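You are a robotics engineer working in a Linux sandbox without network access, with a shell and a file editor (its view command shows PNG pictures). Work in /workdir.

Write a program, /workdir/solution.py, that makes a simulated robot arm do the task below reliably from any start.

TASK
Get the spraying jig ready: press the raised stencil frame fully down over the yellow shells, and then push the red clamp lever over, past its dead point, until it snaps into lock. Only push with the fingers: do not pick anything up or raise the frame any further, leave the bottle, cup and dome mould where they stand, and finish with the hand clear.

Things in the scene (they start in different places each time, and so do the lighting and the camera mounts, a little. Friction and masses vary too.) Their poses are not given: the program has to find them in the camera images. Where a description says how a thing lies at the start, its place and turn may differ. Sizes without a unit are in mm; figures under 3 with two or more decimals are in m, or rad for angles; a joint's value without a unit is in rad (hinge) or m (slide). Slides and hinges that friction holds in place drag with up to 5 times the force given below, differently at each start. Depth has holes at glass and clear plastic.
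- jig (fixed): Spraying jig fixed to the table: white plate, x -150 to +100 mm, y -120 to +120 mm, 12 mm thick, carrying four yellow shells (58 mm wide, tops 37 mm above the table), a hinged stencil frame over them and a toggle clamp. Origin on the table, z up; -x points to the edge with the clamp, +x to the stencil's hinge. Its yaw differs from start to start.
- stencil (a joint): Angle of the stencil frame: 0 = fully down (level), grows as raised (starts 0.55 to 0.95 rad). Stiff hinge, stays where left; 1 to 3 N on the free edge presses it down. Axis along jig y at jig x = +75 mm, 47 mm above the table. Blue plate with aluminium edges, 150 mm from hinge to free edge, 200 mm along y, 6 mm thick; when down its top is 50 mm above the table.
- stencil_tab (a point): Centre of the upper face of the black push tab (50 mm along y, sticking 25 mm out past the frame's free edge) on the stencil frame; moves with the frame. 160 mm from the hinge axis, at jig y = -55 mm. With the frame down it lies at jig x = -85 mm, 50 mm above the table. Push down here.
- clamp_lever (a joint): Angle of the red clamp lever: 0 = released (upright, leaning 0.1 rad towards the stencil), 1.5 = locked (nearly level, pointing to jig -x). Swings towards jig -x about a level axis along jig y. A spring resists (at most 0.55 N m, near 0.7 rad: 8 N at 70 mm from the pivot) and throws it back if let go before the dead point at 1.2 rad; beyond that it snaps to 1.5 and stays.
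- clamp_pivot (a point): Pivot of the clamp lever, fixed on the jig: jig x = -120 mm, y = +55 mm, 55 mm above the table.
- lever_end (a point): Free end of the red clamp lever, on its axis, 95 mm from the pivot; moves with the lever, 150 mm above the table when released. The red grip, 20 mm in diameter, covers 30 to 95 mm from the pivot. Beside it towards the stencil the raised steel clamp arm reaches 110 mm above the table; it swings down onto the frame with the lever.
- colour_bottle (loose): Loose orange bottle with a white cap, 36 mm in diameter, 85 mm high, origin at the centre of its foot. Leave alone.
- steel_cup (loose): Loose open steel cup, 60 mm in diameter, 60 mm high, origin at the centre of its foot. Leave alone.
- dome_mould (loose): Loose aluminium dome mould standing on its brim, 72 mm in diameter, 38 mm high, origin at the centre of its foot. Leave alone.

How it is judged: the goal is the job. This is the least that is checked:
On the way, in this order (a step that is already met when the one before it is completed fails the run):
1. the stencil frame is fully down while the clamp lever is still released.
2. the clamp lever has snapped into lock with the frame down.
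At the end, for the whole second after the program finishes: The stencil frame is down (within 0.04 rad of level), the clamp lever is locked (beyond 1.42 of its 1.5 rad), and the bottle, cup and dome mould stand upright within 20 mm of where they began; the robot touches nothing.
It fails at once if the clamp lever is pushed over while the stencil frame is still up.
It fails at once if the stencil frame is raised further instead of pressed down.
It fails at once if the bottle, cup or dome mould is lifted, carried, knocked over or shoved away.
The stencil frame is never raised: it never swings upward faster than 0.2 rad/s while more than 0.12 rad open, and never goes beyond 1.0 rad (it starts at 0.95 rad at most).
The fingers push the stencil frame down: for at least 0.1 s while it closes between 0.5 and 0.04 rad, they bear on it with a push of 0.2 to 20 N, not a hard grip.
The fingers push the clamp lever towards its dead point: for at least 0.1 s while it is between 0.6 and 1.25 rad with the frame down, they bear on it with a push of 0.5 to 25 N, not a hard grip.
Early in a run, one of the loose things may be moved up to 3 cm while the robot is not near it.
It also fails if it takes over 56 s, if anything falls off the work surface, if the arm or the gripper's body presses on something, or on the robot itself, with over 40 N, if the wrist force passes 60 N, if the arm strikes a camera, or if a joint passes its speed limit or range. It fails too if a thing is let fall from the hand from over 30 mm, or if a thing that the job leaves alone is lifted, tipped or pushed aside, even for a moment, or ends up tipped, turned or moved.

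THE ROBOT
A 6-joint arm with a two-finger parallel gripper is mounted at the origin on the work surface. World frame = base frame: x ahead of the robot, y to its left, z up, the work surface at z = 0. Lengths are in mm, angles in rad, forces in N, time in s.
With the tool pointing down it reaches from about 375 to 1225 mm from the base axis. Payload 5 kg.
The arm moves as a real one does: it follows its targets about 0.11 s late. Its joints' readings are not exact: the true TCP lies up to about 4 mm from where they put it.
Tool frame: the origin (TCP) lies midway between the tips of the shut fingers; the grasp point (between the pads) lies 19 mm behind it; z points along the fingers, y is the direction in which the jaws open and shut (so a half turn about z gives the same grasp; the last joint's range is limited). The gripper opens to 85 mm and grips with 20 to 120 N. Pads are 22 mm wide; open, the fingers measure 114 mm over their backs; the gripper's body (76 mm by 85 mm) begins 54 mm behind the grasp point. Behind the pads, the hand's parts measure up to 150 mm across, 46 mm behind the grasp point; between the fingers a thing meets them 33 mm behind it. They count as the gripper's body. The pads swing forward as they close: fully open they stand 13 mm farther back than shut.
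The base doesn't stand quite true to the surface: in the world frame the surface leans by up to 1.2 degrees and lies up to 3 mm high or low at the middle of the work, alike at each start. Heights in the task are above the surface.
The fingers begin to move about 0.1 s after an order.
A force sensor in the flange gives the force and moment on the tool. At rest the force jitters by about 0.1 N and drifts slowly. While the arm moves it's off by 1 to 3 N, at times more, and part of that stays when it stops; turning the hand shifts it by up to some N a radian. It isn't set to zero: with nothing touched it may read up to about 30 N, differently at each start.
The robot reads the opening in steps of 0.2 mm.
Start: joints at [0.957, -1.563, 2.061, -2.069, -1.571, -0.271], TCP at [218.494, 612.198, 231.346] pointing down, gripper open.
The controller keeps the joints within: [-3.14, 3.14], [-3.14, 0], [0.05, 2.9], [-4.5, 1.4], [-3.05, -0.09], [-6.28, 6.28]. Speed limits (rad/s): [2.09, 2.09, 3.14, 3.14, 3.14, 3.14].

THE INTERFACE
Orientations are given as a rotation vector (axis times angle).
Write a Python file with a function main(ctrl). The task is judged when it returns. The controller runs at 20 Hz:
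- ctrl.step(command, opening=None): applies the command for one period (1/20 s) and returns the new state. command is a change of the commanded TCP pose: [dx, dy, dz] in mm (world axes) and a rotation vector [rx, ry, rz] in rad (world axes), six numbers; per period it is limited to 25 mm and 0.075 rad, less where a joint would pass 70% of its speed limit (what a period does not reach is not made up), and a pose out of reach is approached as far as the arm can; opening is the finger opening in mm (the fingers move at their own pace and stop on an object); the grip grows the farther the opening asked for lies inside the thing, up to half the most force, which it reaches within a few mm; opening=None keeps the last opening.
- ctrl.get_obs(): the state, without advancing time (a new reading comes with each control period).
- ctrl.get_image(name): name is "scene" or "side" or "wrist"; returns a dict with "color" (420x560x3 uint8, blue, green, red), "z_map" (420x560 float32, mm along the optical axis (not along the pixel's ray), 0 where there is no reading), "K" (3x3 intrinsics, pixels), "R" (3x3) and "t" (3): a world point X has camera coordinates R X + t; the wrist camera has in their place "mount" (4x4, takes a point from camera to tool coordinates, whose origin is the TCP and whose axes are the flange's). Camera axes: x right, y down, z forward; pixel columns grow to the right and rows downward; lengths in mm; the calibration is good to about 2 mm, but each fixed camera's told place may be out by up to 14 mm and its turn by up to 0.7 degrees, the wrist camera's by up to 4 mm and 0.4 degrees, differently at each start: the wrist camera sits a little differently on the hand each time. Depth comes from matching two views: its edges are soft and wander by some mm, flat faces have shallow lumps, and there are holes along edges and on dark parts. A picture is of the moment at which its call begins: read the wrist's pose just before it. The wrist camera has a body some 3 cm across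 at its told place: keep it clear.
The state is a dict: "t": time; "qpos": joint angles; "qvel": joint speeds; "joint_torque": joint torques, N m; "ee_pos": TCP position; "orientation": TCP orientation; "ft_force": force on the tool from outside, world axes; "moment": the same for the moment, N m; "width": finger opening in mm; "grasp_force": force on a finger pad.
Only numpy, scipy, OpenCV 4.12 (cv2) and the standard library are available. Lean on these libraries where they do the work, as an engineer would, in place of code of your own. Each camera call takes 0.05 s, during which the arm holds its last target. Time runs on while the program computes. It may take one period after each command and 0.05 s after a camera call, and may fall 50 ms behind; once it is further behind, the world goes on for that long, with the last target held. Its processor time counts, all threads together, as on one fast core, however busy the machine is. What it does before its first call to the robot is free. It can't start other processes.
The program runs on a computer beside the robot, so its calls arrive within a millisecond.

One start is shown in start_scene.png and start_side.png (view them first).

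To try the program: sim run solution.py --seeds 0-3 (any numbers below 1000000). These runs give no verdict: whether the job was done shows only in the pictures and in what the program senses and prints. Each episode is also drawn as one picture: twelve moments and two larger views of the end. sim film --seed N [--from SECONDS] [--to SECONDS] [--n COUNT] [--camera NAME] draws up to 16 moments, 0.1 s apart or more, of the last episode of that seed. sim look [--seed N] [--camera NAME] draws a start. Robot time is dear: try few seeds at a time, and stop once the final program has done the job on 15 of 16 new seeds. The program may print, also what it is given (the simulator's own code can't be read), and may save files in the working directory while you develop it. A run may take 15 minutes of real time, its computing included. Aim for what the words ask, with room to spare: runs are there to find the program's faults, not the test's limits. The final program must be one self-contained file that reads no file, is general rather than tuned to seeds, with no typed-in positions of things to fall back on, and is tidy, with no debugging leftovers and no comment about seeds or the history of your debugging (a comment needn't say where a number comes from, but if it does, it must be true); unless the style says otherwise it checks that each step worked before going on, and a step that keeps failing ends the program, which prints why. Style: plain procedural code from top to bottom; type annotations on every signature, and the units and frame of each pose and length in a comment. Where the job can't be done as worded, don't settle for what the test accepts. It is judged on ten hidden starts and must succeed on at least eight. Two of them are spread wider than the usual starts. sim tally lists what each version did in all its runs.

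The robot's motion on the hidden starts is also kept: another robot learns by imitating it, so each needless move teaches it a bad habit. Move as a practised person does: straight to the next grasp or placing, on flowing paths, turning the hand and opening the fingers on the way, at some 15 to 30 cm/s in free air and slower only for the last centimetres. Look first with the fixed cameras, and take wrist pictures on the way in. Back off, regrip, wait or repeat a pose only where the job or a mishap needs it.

View /workdir/start_scene.png

View /workdir/start_side.png

```bash
cd /workdir; ls -la; sim --help; sim run --help; sim look --help; sim film --help; python3 -V; nproc
```

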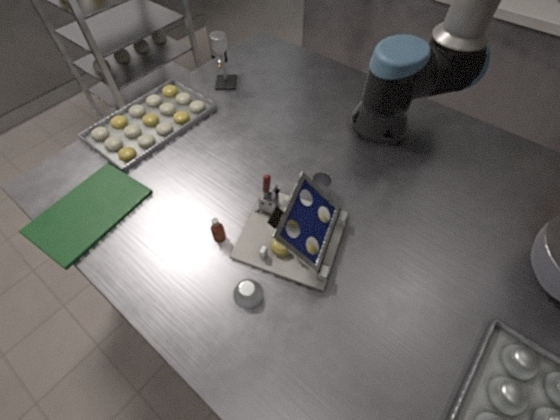

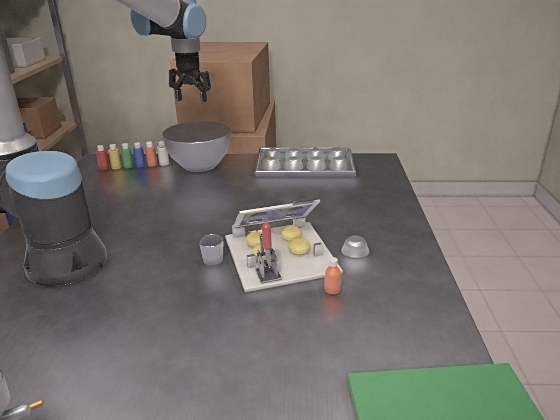

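```text
total 612
drwxr-xr-x  3 agent agent   4096 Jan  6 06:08 .
drwxr-xr-x 23 root  root    4096 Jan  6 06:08 ..
drwxr-xr-x  2 agent agent   4096 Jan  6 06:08 pics
-rw-r--r--  1 agent agent 326357 Jan  1  1970 start_scene.png
-rw-r--r--  1 agent agent 284278 Jan  1  1970 start_side.png
usage: sim [-h] {run,look,film,tally} ...

positional arguments:
  {run,look,film,tally}

options:
  -h, --help            show this help message and exit
usage: sim run [-h] [--seeds SEEDS] [--film] program

positional arguments:
  program

options:
  -h, --help     show this help message and exit
  --seeds SEEDS
  --film
usage: sim look [-h] [--seed SEED] [--camera CAMERA]

options:
  -h, --help       show this help message and exit
  --seed SEED
  --camera CAMERA
usage: sim film [-h] [--seed SEED] [--from START] [--to STOP] [--n N]
                [--camera CAMERA]

options:
  -h, --help       show this help message and exit
  --seed SEED
  --from START
  --to STOP
  --n N
  --camera CAMERA
Python 3.13.15
4
```

```bash
cd /workdir; mkdir -p data; cat > grab.py <<'E'
import numpy as np, pickle, time, os
def main(ctrl):
    o=ctrl.get_obs(); print(o)
    d={'obs':o}
    for n in ['scene','side','wrist']:
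        d[n]=ctrl.get_image(n)
    for n in d:
        if n!='obs': print(n,{k:np.round(v,3).tolist() for k,v in d[n].items() if k not in('color','z_map')})
    k=len(os.listdir('/workdir/data'))
    pickle.dump(d,open(f'/workdir/data/g{k}.pkl','wb'))
E
sim run grab.py --seeds 0-5; ls data pics; sim look --seed 1
```

```text
seed 0: ran (1.45 s)
  peaks (forces smoothed over 0.04 s; joint_speed as a share of its limit): {'wrist_N': 0.02, 'joint_speed': 0.0}
  printed:
    {'t': 0.0, 'qpos': array([ 0.95699801, -1.56330087,  2.06120362, -2.06879929, -1.57079941,
           -0.27100529]), 'qvel': array([ 1.81890019e-03, -1.14800661e-03, -3.50197146e-03, -1.64006784e-03,
           -3.15143940e-03,  6.50209931e-05]), 'joint_torque': array([ 2.03665171e-01, -4.26810329e+01, -4.12052760e+01, -4.11627492e+00,
           -2.90344622e-03,  9.10811345e-03]), 'ee_pos': array([218.49368573, 612.19553687, 231.34436152]), 'orientation': array([-2.56775258e+00, -1.80998827e+00, -1.49880286e-04]), 'ft_force': array([  6.55478923,  12.33183172, -20.63881891]), 'moment': array([ 0.30568483, -0.38888389, -0.13466999]), 'grasp_force': 0.0, 'width': 85.47}
    scene {'K': [[324.822, 0.0, 278.15], [0.0, 324.822, 213.216], [0.0, 0.0, 1.0]], 'R': [[-0.67, 0.742, 0.017], [0.612, 0.565, -0.553], [-0.42, -0.36, -0.833]], 't': [361.02, -284.364, 1116.586]}
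    side {'K': [[491.254, 0.0, 286.559], [0.0, 491.254, 208.499], [0.0, 0.0, 1.0]], 'R': [[1.0, 0.0, 0.006], [0.006, -0.46, -0.888], [0.003, 0.888, -0.46]], 't': [-576.942, 107.859, 1191.475]}
    wrist {'K': [[406.292, 0.0, 278.306], [0.0, 406.292, 212.489], [0.0, 0.0, 1.0]], 'mount': [[0.001, -0.948, -0.317, 81.216], [1.0, 0.0, 0.001, 8.087], [-0.001, -0.317, 0.948, -143.398], [0.0, 0.0, 0.0, 1.0]]}
seed 1: ran (1.45 s)
  peaks (forces smoothed over 0.04 s; joint_speed as a share of its limit): {'wrist_N': 0.02, 'joint_speed': 0.0}
  printed:
    {'t': 0.0, 'qpos': array([ 0.95700043, -1.56329866,  2.06120024, -2.0688017 , -1.57079873,
           -0.2709989 ]), 'qvel': array([-0.00077463,  0.00068025, -0.00294882, -0.00023525,  0.00406555,
            0.00333746]), 'joint_torque': array([ 2.08586613e-01, -4.27107929e+01, -4.11940436e+01, -4.11290457e+00,
            2.21751240e-02,  2.11642990e-02]), 'ee_pos': array([218.49360251, 612.19839221, 231.34535911]), 'orientation': array([-2.56775467e+00, -1.80998211e+00, -1.54790379e-04]), 'ft_force': array([  1.76279407, -11.94628676,  -5.32712473]), 'moment': array([-0.12776422,  0.04698121, -0.13879047]), 'grasp_force': 0.0, 'width': 85.47}
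    scene {'K': [[324.822, 0.0, 278.15], [0.0, 324.822, 213.216], [0.0, 0.0, 1.0]], 'R': [[-0.626, 0.78, 0.011], [0.646, 0.526, -0.554], [-0.438, -0.34, -0.832]], 't': [334.601, -321.028, 1083.946]}
    side {'K': [[491.254, 0.0, 286.559], [0.0, 491.254, 208.499], [0.0, 0.0, 1.0]], 'R': [[1.0, -0.019, -0.025], [-0.031, -0.476, -0.879], [0.005, 0.879, -0.476]], 't': [-575.591, 126.757, 1187.393]}
    wrist {'K': [[406.292, 0.0, 278.306], [0.0, 406.292, 212.489], [0.0, 0.0, 1.0]], 'mount': [[0.001, -0.948, -0.317, 81.215], [1.0, 0.0, 0.001, 8.091], [-0.001, -0.317, 0.948, -143.398], [0.0, 0.0, 0.0, 1.0]]}
seed 2: ran (1.45 s)
  peaks (forces smoothed over 0.04 s; joint_speed as a share of its limit): {'wrist_N': 0.02, 'joint_speed': 0.0}
  printed:
    {'t': 0.0, 'qpos': array([ 0.95700369, -1.56329857,  2.0612018 , -2.06879951, -1.57080136,
           -0.27099696]), 'qvel': array([-0.00124233, -0.00166135,  0.00263881,  0.00127401,  0.00224828,
           -0.00269271]), 'joint_torque': array([ 2.03746700e-01, -4.27307978e+01, -4.12061629e+01, -4.11672735e+00,
           -8.44159176e-04, -1.63176150e-02]), 'ee_pos': array([218.49136747, 612.19743498, 231.34407846]), 'orientation': array([-2.56775656e+00, -1.80998596e+00, -1.50529886e-04]), 'ft_force': array([ -0.49246701,  -4.39607182, -17.76223846]), 'moment': array([ 0.15089385,  0.24365161, -0.06365341]), 'grasp_force': 0.0, 'width': 85.47}
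    scene {'K': [[324.822, 0.0, 278.15], [0.0, 324.822, 213.216], [0.0, 0.0, 1.0]], 'R': [[-0.669, 0.743, -0.006], [0.613, 0.548, -0.57], [-0.42, -0.385, -0.822]], 't': [379.204, -296.446, 1109.374]}
    side {'K': [[491.254, 0.0, 286.559], [0.0, 491.254, 208.499], [0.0, 0.0, 1.0]], 'R': [[1.0, -0.011, 0.02], [0.012, -0.494, -0.869], [0.019, 0.869, -0.494]], 't': [-595.509, 102.022, 1185.13]}
    wrist {'K': [[406.292, 0.0, 278.306], [0.0, 406.292, 212.489], [0.0, 0.0, 1.0]], 'mount': [[0.001, -0.948, -0.317, 81.217], [1.0, 0.0, 0.001, 8.095], [-0.001, -0.317, 0.948, -143.398], [0.0, 0.0, 0.0, 1.0]]}
seed 3: ran (1.45 s)
  peaks (forces smoothed over 0.04 s; joint_speed as a share of its limit): {'wrist_N': 0.02, 'joint_speed': 0.0}
  printed:
    {'t': 0.0, 'qpos': array([ 0.95700134, -1.56329901,  2.06119938, -2.06879979, -1.57079547,
           -0.27100017]), 'qvel': array([-0.00185997,  0.001893  ,  0.00066428,  0.00202058, -0.00076514,
           -0.00181197]), 'joint_torque': array([ 1.84751939e-01, -4.27644081e+01, -4.12112757e+01, -4.09126606e+00,
            9.86525623e-03, -3.22436712e-03]), 'ee_pos': array([218.49222428, 612.19906362, 231.3458856 ]), 'orientation': array([-2.56775038e+00, -1.80998328e+00, -1.52043592e-04]), 'ft_force': array([5.8784561 , 0.11359919, 0.81702562]), 'moment': array([ 0.0026741 , -0.07805704, -0.03735832]), 'grasp_force': 0.0, 'width': 85.47}
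    scene {'K': [[324.822, 0.0, 278.15], [0.0, 324.822, 213.216], [0.0, 0.0, 1.0]], 'R': [[-0.657, 0.754, -0.005], [0.625, 0.542, -0.562], [-0.421, -0.373, -0.827]], 't': [376.065, -303.601, 1107.473]}
    side {'K': [[491.254, 0.0, 286.559], [0.0, 491.254, 208.499], [0.0, 0.0, 1.0]], 'R': [[1.0, -0.01, 0.014], [0.008, -0.473, -0.881], [0.016, 0.881, -0.473]], 't': [-571.635, 108.001, 1160.149]}
    wrist {'K': [[406.292, 0.0, 278.306], [0.0, 406.292, 212.489], [0.0, 0.0, 1.0]], 'mount': [[0.001, -0.948, -0.317, 81.215], [1.0, 0.0, 0.001, 8.09], [-0.001, -0.317, 0.948, -143.398], [0.0, 0.0, 0.0, 1.0]]}
seed 4: ran (1.45 s)
  peaks (forces smoothed over 0.04 s; joint_speed as a share of its limit): {'wrist_N': 0.02, 'joint_speed': 0.0}
  printed:
    {'t': 0.0, 'qpos': array([ 0.957001  , -1.56329855,  2.06120112, -2.06879785, -1.57079822,
           -0.27100034]), 'qvel': array([-0.00046645,  0.00090723, -0.00081293, -0.00175325, -0.00175526,
            0.00095715]), 'joint_torque': array([ 1.99788816e-01, -4.27484065e+01, -4.12113774e+01, -4.10772747e+00,
           -2.11403706e-02, -1.23888924e-02]), 'ee_pos': array([218.49221202, 612.19729236, 231.34429132]), 'orientation': array([-2.56775379e+00, -1.80998535e+00, -1.47393619e-04]), 'ft_force': array([-14.78578913,  -1.36149474,  -4.40071965]), 'moment': array([ 0.00828665,  0.46215804, -0.16157855]), 'grasp_force': 0.0, 'width': 85.47}
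    scene {'K': [[324.822, 0.0, 278.15], [0.0, 324.822, 213.216], [0.0, 0.0, 1.0]], 'R': [[-0.632, 0.775, 0.002], [0.628, 0.513, -0.586], [-0.455, -0.369, -0.81]], 't': [322.169, -285.923, 1136.817]}
    side {'K': [[491.254, 0.0, 286.559], [0.0, 491.254, 208.499], [0.0, 0.0, 1.0]], 'R': [[0.999, 0.041, 0.001], [0.02, -0.47, -0.882], [-0.036, 0.882, -0.47]], 't': [-546.324, 104.132, 1243.299]}
    wrist {'K': [[406.292, 0.0, 278.306], [0.0, 406.292, 212.489], [0.0, 0.0, 1.0]], 'mount': [[0.001, -0.948, -0.317, 81.215], [1.0, 0.0, 0.001, 8.091], [-0.001, -0.317, 0.948, -143.398], [0.0, 0.0, 0.0, 1.0]]}
seed 5: ran (1.45 s)
  peaks (forces smoothed over 0.04 s; joint_speed as a share of its limit): {'wrist_N': 0.02, 'joint_speed': 0.0}
  printed:
    {'t': 0.0, 'qpos': array([ 0.95700152, -1.56330112,  2.06120049, -2.06880348, -1.57079776,
           -0.27100337]), 'qvel': array([ 9.62561380e-04,  3.97727278e-03, -1.57461389e-03, -3.42657524e-03,
            1.13165505e-03,  6.05263909e-06]), 'joint_torque': array([ 2.02033655e-01, -4.27900013e+01, -4.12341088e+01, -4.09726725e+00,
           -2.72315285e-02,  1.05960192e-02]), 'ee_pos': array([218.49285275, 612.19900044, 231.34696361]), 'orientation': array([-2.56774779e+00, -1.80998796e+00, -1.60197975e-04]), 'ft_force': array([  2.71107514, -14.46436671,  -2.86830799]), 'moment': array([-0.86130204, -0.28144033,  0.59899569]), 'grasp_force': 0.0, 'width': 85.47}
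    scene {'K': [[324.822, 0.0, 278.15], [0.0, 324.822, 213.216], [0.0, 0.0, 1.0]], 'R': [[-0.694, 0.72, 0.016], [0.59, 0.582, -0.559], [-0.412, -0.379, -0.829]], 't': [402.115, -276.556, 1098.795]}
    side {'K': [[491.254, 0.0, 286.559], [0.0, 491.254, 208.499], [0.0, 0.0, 1.0]], 'R': [[1.0, -0.019, -0.018], [-0.025, -0.458, -0.889], [0.009, 0.889, -0.458]], 't': [-558.661, 153.859, 1191.137]}
    wrist {'K': [[406.292, 0.0, 278.306], [0.0, 406.292, 212.489], [0.0, 0.0, 1.0]], 'mount': [[0.001, -0.948, -0.317, 81.217], [1.0, 0.0, 0.001, 8.093], [-0.001, -0.317, 0.948, -143.398], [0.0, 0.0, 0.0, 1.0]]}
6 run
data:
g0.pkl
g1.pkl
g2.pkl
g3.pkl
g4.pkl
g5.pkl

pics:
picture: /workdir/pics/look_1.png
```

```bash
cd /workdir; cat > view.py <<'E'
import pickle,cv2,numpy as np
rows=[]
for k in range(6):
    d=pickle.load(open(f'data/g{k}.pkl','rb'))
    rows.append(np.hstack([d['scene']['color'][110:350,160:420],d['side']['color'][130:370,160:420]]))
im=np.vstack([np.hstack(rows[i:i+2]) for i in (0,2,4)])
cv2.imwrite('pics/all.png',cv2.resize(im,None,fx=1.7,fy=1.7,interpolation=cv2.INTER_CUBIC))
d=pickle.load(open('data/g0.pkl','rb'))
out=[]
for n in ['scene','side']:
    c=d[n];z=c['z_map'];v,u=np.mgrid[:420,:560]
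    P=(np.stack([u,v,np.ones_like(u)],-1)@np.linalg.inv(c['K']).T*z[...,None]-c['t'])@c['R']
    h=cv2.applyColorMap(np.clip((P[...,2]+20)*1.3,0,255).astype(np.uint8),cv2.COLORMAP_TURBO);h[z==0]=0
    out.append(np.hstack([c['color'][140:340,180:400],h[140:340,180:400]]))
cv2.imwrite('pics/d.png',cv2.resize(np.vstack(out),None,fx=3.5,fy=3.5,interpolation=cv2.INTER_NEAREST))
E
python3 view.py
```

View /workdir/pics/all.png

View /workdir/pics/d.png

View /workdir/pics/look_1.png

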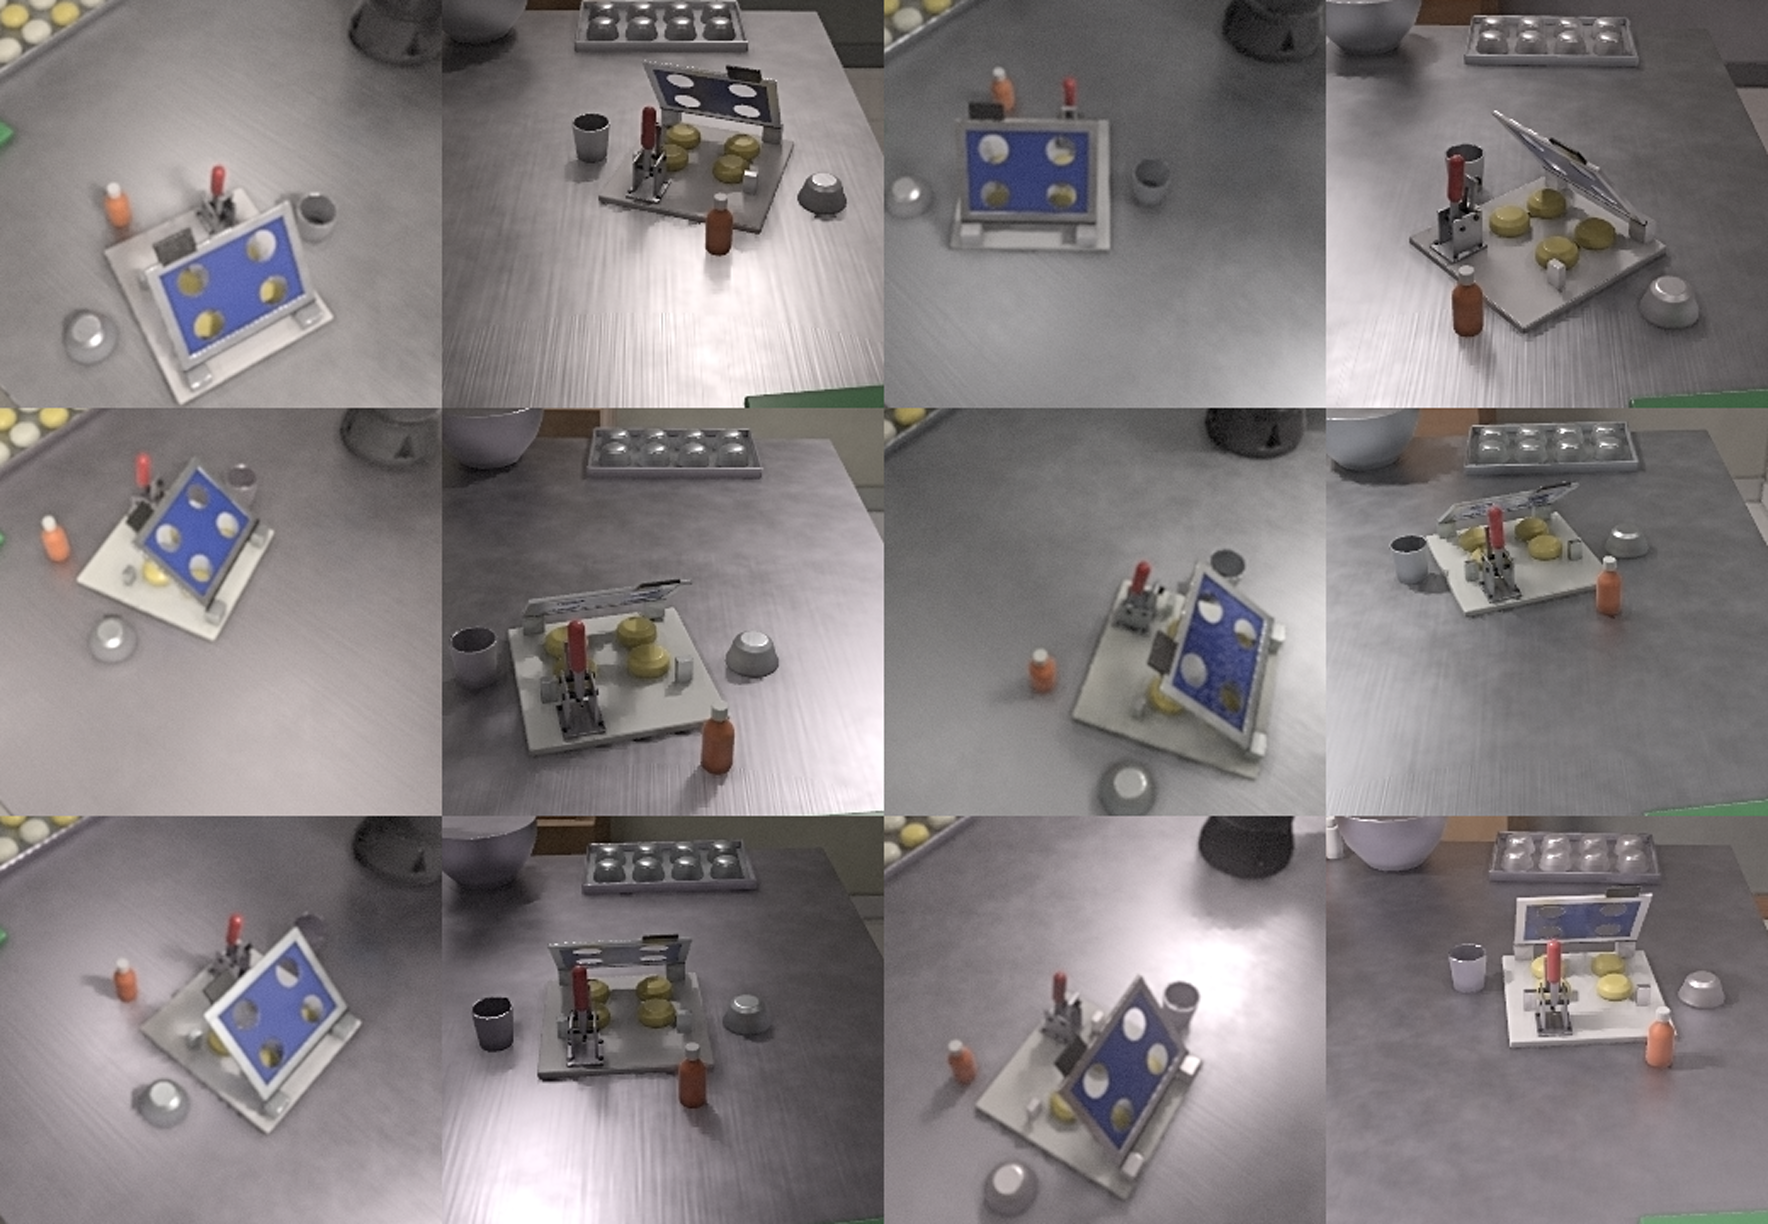

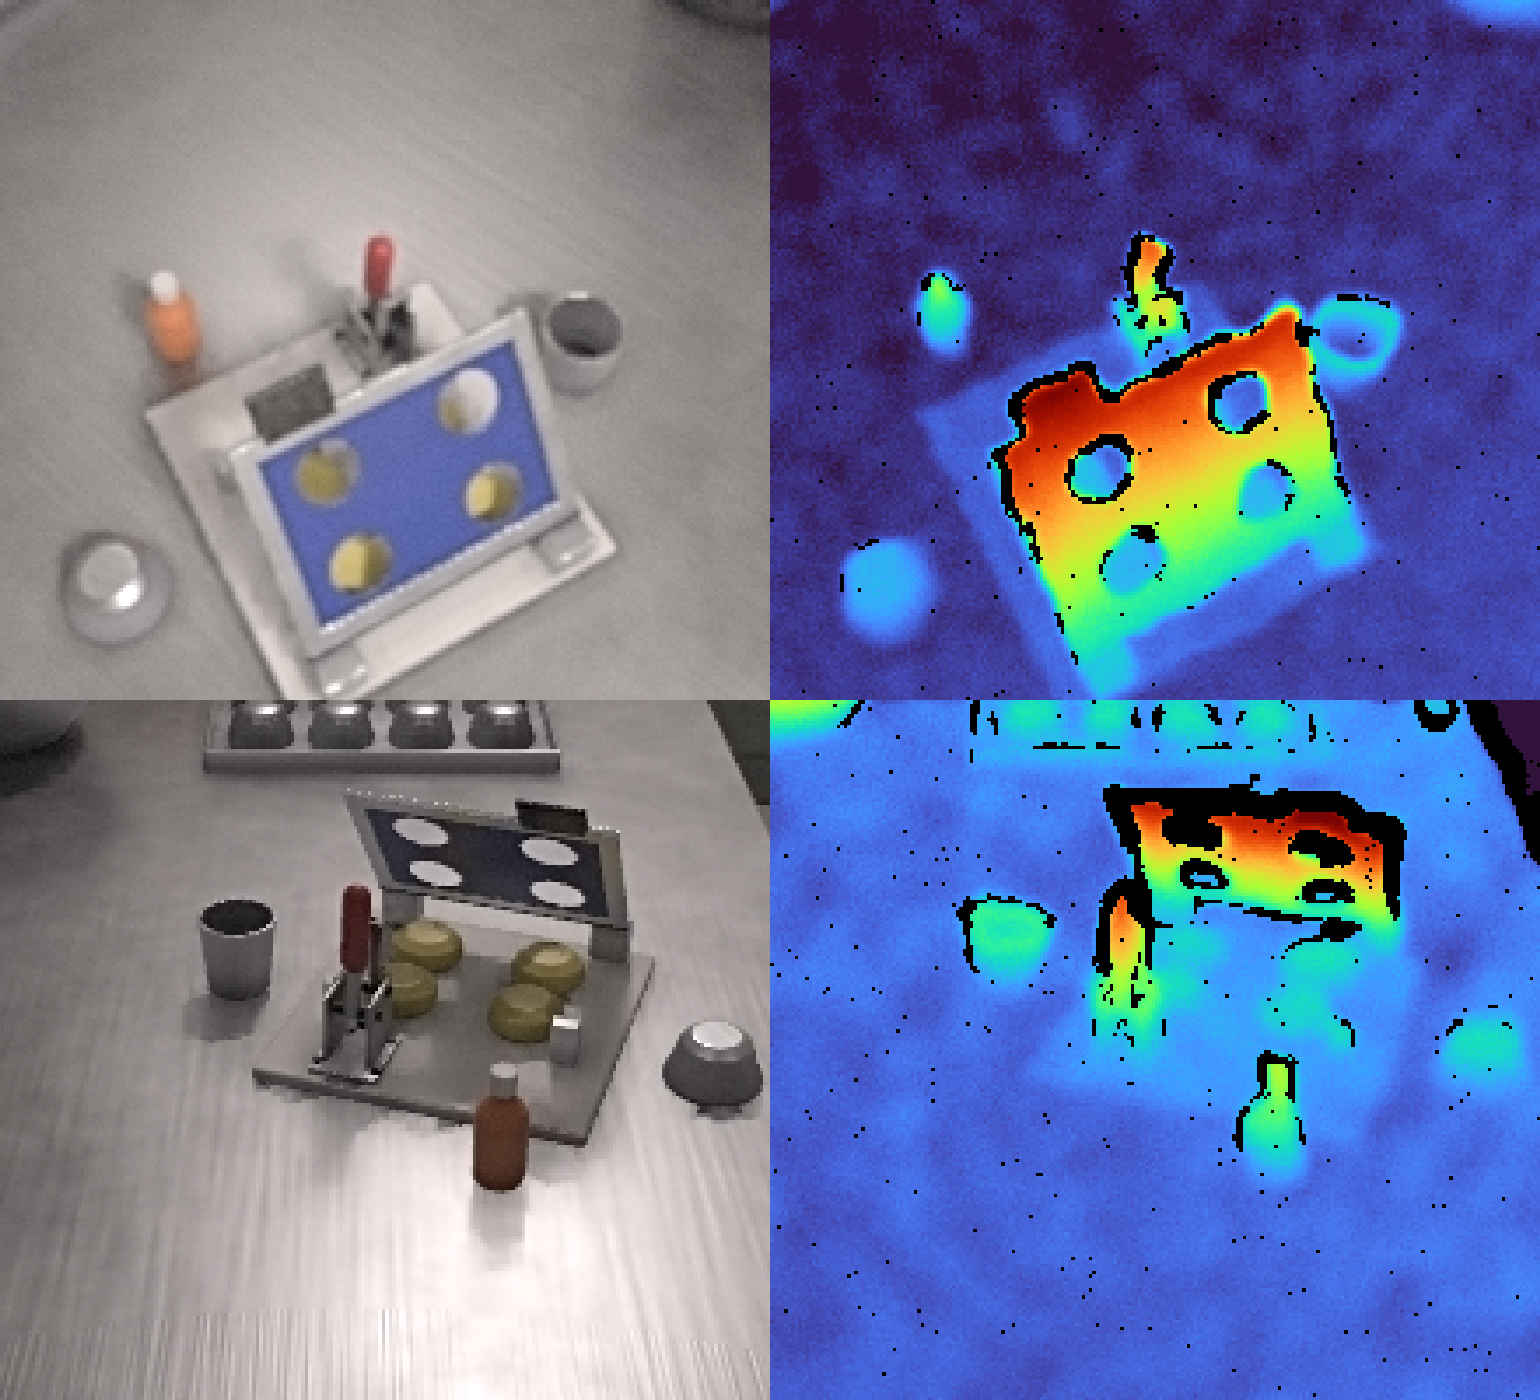

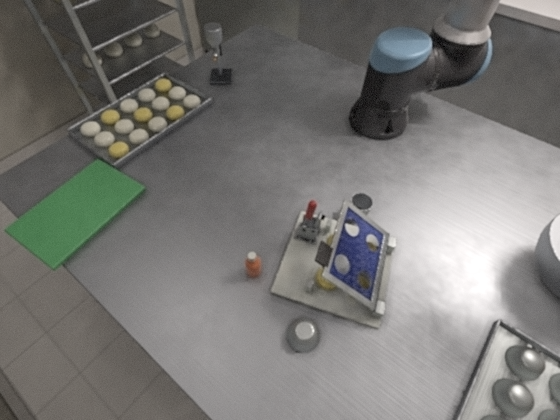

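```bash
cd /workdir; cat > off.py <<'E'
import pickle,cv2,numpy as np,time
out=[]
for k in range(6):
    d=pickle.load(open(f'data/g{k}.pkl','rb'))
    for n in ['scene','side']:
        c=d[n];z=c['z_map'];v,u=np.mgrid[:420,:560]
        rays=np.stack([u,v,np.ones_like(u)],-1)@np.linalg.inv(c['K']).T@c['R']; o=-c['R'].T@c['t']
        P=o+rays*z[...,None]
        m=(z>0)&(abs(P[...,2])<30)&(np.hypot(P[...,0]-600,P[...,1])<400)
        Q=P[m]
        for tol in (15,8,4,3):
            A=np.c_[Q[:,:2]-[600,0],np.ones(len(Q))];s=np.linalg.lstsq(A,Q[:,2],rcond=None)[0];Q=Q[abs(A@s-Q[:,2])<tol]
        hsv=cv2.cvtColor(c['color'],cv2.COLOR_BGR2HSV)
        red=((hsv[...,0]<5)|(hsv[...,0]>170))&(hsv[...,1]>110)&(P[...,2]>85)&(P[...,2]<190)&(z>0)&(np.hypot(P[...,0]-600,P[...,1])<400)
        print(k,n,o.round(),'table',np.degrees(s[:2]).round(2),s[2].round(1),'red',red.sum(),np.median(P[red],0).round(),np.median(hsv[red],0))
        if n=='side':continue
        b=cv2.inRange(hsv,(105,80,30),(130,255,255))
        N,L,S,_=cv2.connectedComponentsWithStats(b);i=1+S[1:,4].argmax();b=L==i
        e=cv2.erode(b.astype(np.uint8),np.ones((3,3)))>0
        Q=P[e&(z>0)]
        for tol in (10,5,3):
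            cc=Q.mean(0);nn=np.linalg.svd(Q-cc,full_matrices=False)[2][2];Q=Q[abs((Q-cc)@nn)<tol]
        nn*=np.sign(nn[2]);y=np.cross([0,0,1],nn);y/=np.linalg.norm(y);x=np.cross(y,nn)
        r=rays[b];W=o+r*(((cc-o)@nn)/(r@nn))[:,None]
        rect=cv2.minAreaRect(((W-cc)@np.c_[x,y]).astype(np.float32))
        print('   blue',b.sum(),np.median(hsv[b],0),'yaw',np.degrees(np.arctan2(nn[1],nn[0])).round(1),'a',np.arccos(nn[2]).round(3),(cc+np.c_[x,y]@rect[0]).round(),np.round(rect[1]),round(rect[2],1),((Q-cc)@nn).std())
E
python3 off.py
```

```text
0 scene [902. 307. 745.] table [0.22 1.05] -11.4 red 49 [572.  34. 121.] [  1. 126. 154.]
   blue 2359 [116. 114. 169.] yaw 70.2 a 0.922 [666. 149.  99.] [117. 169.] 0.3 1.233415662529028
0 side [ 571. -986.  686.] table [0.68 0.69] 4.9 red 113 [580.  27. 114.] [  1. 131.  63.]
1 scene [885. 295. 767.] table [-0.28  0.92] 5.0 red 36 [ 469. -101.  130.] [  0.  119.5 100.5]
   blue 2057 [116. 118. 104.] yaw 40.3 a 0.891 [605. -54. 111.] [117. 169.] 1.1 1.3725023831709675
1 side [  573. -1008.   647.] table [-0.4   0.66] 1.1 red 145 [ 468. -109.  113.] [  1. 134.  77.]
2 scene [903. 294. 747.] table [0.37 0.2 ] -3.7 red 51 [ 477. -206.  113.] [  1. 129. 186.]
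   blue 1519 [115. 126. 158.] yaw 106.1 a 0.666 [494. -71.  88.] [169. 120.] 88.4 1.3725354378732444
2 side [ 553. -977.  652.] table [ 0.3  -0.25] -9.7 red 163 [ 478. -214.  109.] [  1. 136.  80.]
3 scene [891. 276. 721.] table [0.31 0.78] -11.8 red 72 [519.  79. 118.] [  1.  126.5  90. ]
   blue 1695 [117. 105. 106.] yaw 109.9 a 0.596 [523. 215.  81.] [167. 117.] 89.6 1.2589235847832618
3 side [ 573. -995.  663.] table [-0.23  0.35] -8.7 red 63 [512.  76. 107.] [  0. 127. 113.]
4 scene [895. 288. 749.] table [-0.08  0.14] 9.4 red 59 [477. -37. 131.] [  0. 125. 129.]
   blue 1648 [116.  99. 163.] yaw 91.7 a 0.725 [520.  94. 105.] [114. 163.] 1.3 1.469827930212198
4 side [ 552. -999.  673.] table [0.3  0.79] 7.7 red 112 [460. -37. 116.] [179. 135.  64.]
5 scene [900. 316. 753.] table [-0.2   0.44] 6.6 red 0 [nan nan nan] [nan nan nan]
   blue 930 [119.  89.  94.] yaw 96.3 a 0.947 [624. 151. 116.] [111. 116.] 2.2 1.1791632520166901
5 side [  588. -1025.   677.] table [-0.07  0.94] 0.1 red 90 [565.  -6. 115.] [  0. 120. 150.]
numpy/_core/fromnumeric.py:3860: RuntimeWarning: Mean of empty slice.
  return _methods._mean(a, axis=axis, dtype=dtype,
numpy/_core/_methods.py:136: RuntimeWarning: invalid value encountered in divide
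  ret = um.true_divide(
```

```bash
cd /workdir; cat > probe.py <<'E'
import numpy as np, pickle, cv2, os
from scipy.spatial.transform import Rotation as Ro
def main(ctrl):
    c=ctrl.get_image('scene');log=[('scene',ctrl.get_obs(),c)]
    z=c['z_map'];v,u=np.mgrid[:420,:560]
    P=-c['R'].T@c['t']+np.stack([u,v,np.ones_like(u)],-1)@np.linalg.inv(c['K']).T@c['R']*z[...,None]
    hsv=cv2.cvtColor(c['color'],cv2.COLOR_BGR2HSV)
    b=cv2.inRange(hsv,(108,60,30),(130,255,255));b[(z==0)|(np.hypot(P[...,0]-600,P[...,1])>400)]=0
    N,L,S,_=cv2.connectedComponentsWithStats(b);Q=P[L==1+S[1:,4].argmax()]
    for tol in (10,5,3):
        cc=Q.mean(0);nn=np.linalg.svd(Q-cc,full_matrices=False)[2][2];Q=Q[abs((Q-cc)@nn)<tol]
    nn*=np.sign(nn[2]);yaw=np.arctan2(nn[1],nn[0]);a=np.arccos(nn[2])
    Rj=Ro.from_euler('z',yaw).as_matrix();org=cc-Rj@[75-75*np.cos(a),0,0];org[2]=0
    print(org,yaw,a)
    o=ctrl.get_obs();p=o['ee_pos'].copy();r=Ro.from_rotvec(o['orientation']);rt=Ro.from_euler('xz',[np.pi,yaw])
    for g in ([80,60,300],[30,0,280],[0,-40,250],[-20,-55,225]):
        g=org+Rj@g;n=int(np.linalg.norm(g-p)/10)+1
        for i in range(n): ctrl.step(np.r_[(g-p)/n,(rt*r.inv()).as_rotvec()/n],0)
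        p=g;r=rt
        for i in range(6): ctrl.step(np.zeros(6))
        o=ctrl.get_obs();log.append(('wrist',o,ctrl.get_image('wrist')))
    log.append(('side',o,ctrl.get_image('side')))
    pickle.dump(log,open(f'/workdir/data/p{int(org[0])}.pkl','wb'))
E
sim run probe.py --seeds 0,5; ls data pics
cat > view.py <<'E'
import pickle,cv2,numpy as np,glob
from scipy.spatial.transform import Rotation as Ro
rows=[]
for f in sorted(glob.glob('data/p*.pkl')):
    L=[l for l in pickle.load(open(f,'rb')) if l[0]=='wrist']
    rows.append(np.hstack([l[2]['color'] for l in L]))
    hs=[]
    for _,o,c in L:
        z=c['z_map'];v,u=np.mgrid[:420,:560];M=c['mount']
        P=(np.stack([u,v,np.ones_like(u)],-1)@np.linalg.inv(c['K']).T*z[...,None]@M[:3,:3].T+M[:3,3])@Ro.from_rotvec(o['orientation']).as_matrix().T+o['ee_pos']
        h=cv2.applyColorMap(np.clip((P[...,2]+20)*1.1,0,255).astype(np.uint8),cv2.COLORMAP_TURBO);h[z==0]=0;hs.append(h)
    rows.append(np.hstack(hs))
cv2.imwrite('pics/w.png',np.vstack(rows))
E
python3 view.py
```

View /workdir/pics/w.png

```text
seed 0: ran (7.3 s)
  peaks (forces smoothed over 0.04 s; joint_speed as a share of its limit): {'wrist_N': 2.11, 'joint_speed': 0.19}
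  printed:
    [583.33925263 -72.58354108   0.        ] 0.708036698784156 0.8931288712519455
seed 5: ran (6.4 s)
  peaks (forces smoothed over 0.04 s; joint_speed as a share of its limit): {'wrist_N': 2.08, 'joint_speed': 0.2}
  printed:
    [523.06647648  75.13534735   0.        ] 1.6044442843750142 0.7139718791052357
seed 0 drawn, picture: /workdir/pics/film_8_0.png
seed 5 drawn, picture: /workdir/pics/film_8_5.png
2 run
data:
g0.pkl
g1.pkl
g2.pkl
g3.pkl
g4.pkl
g5.pkl
p523.pkl
p583.pkl

pics:
all.png
d.png
film_8_0.png
film_8_5.png
look_1.png
```

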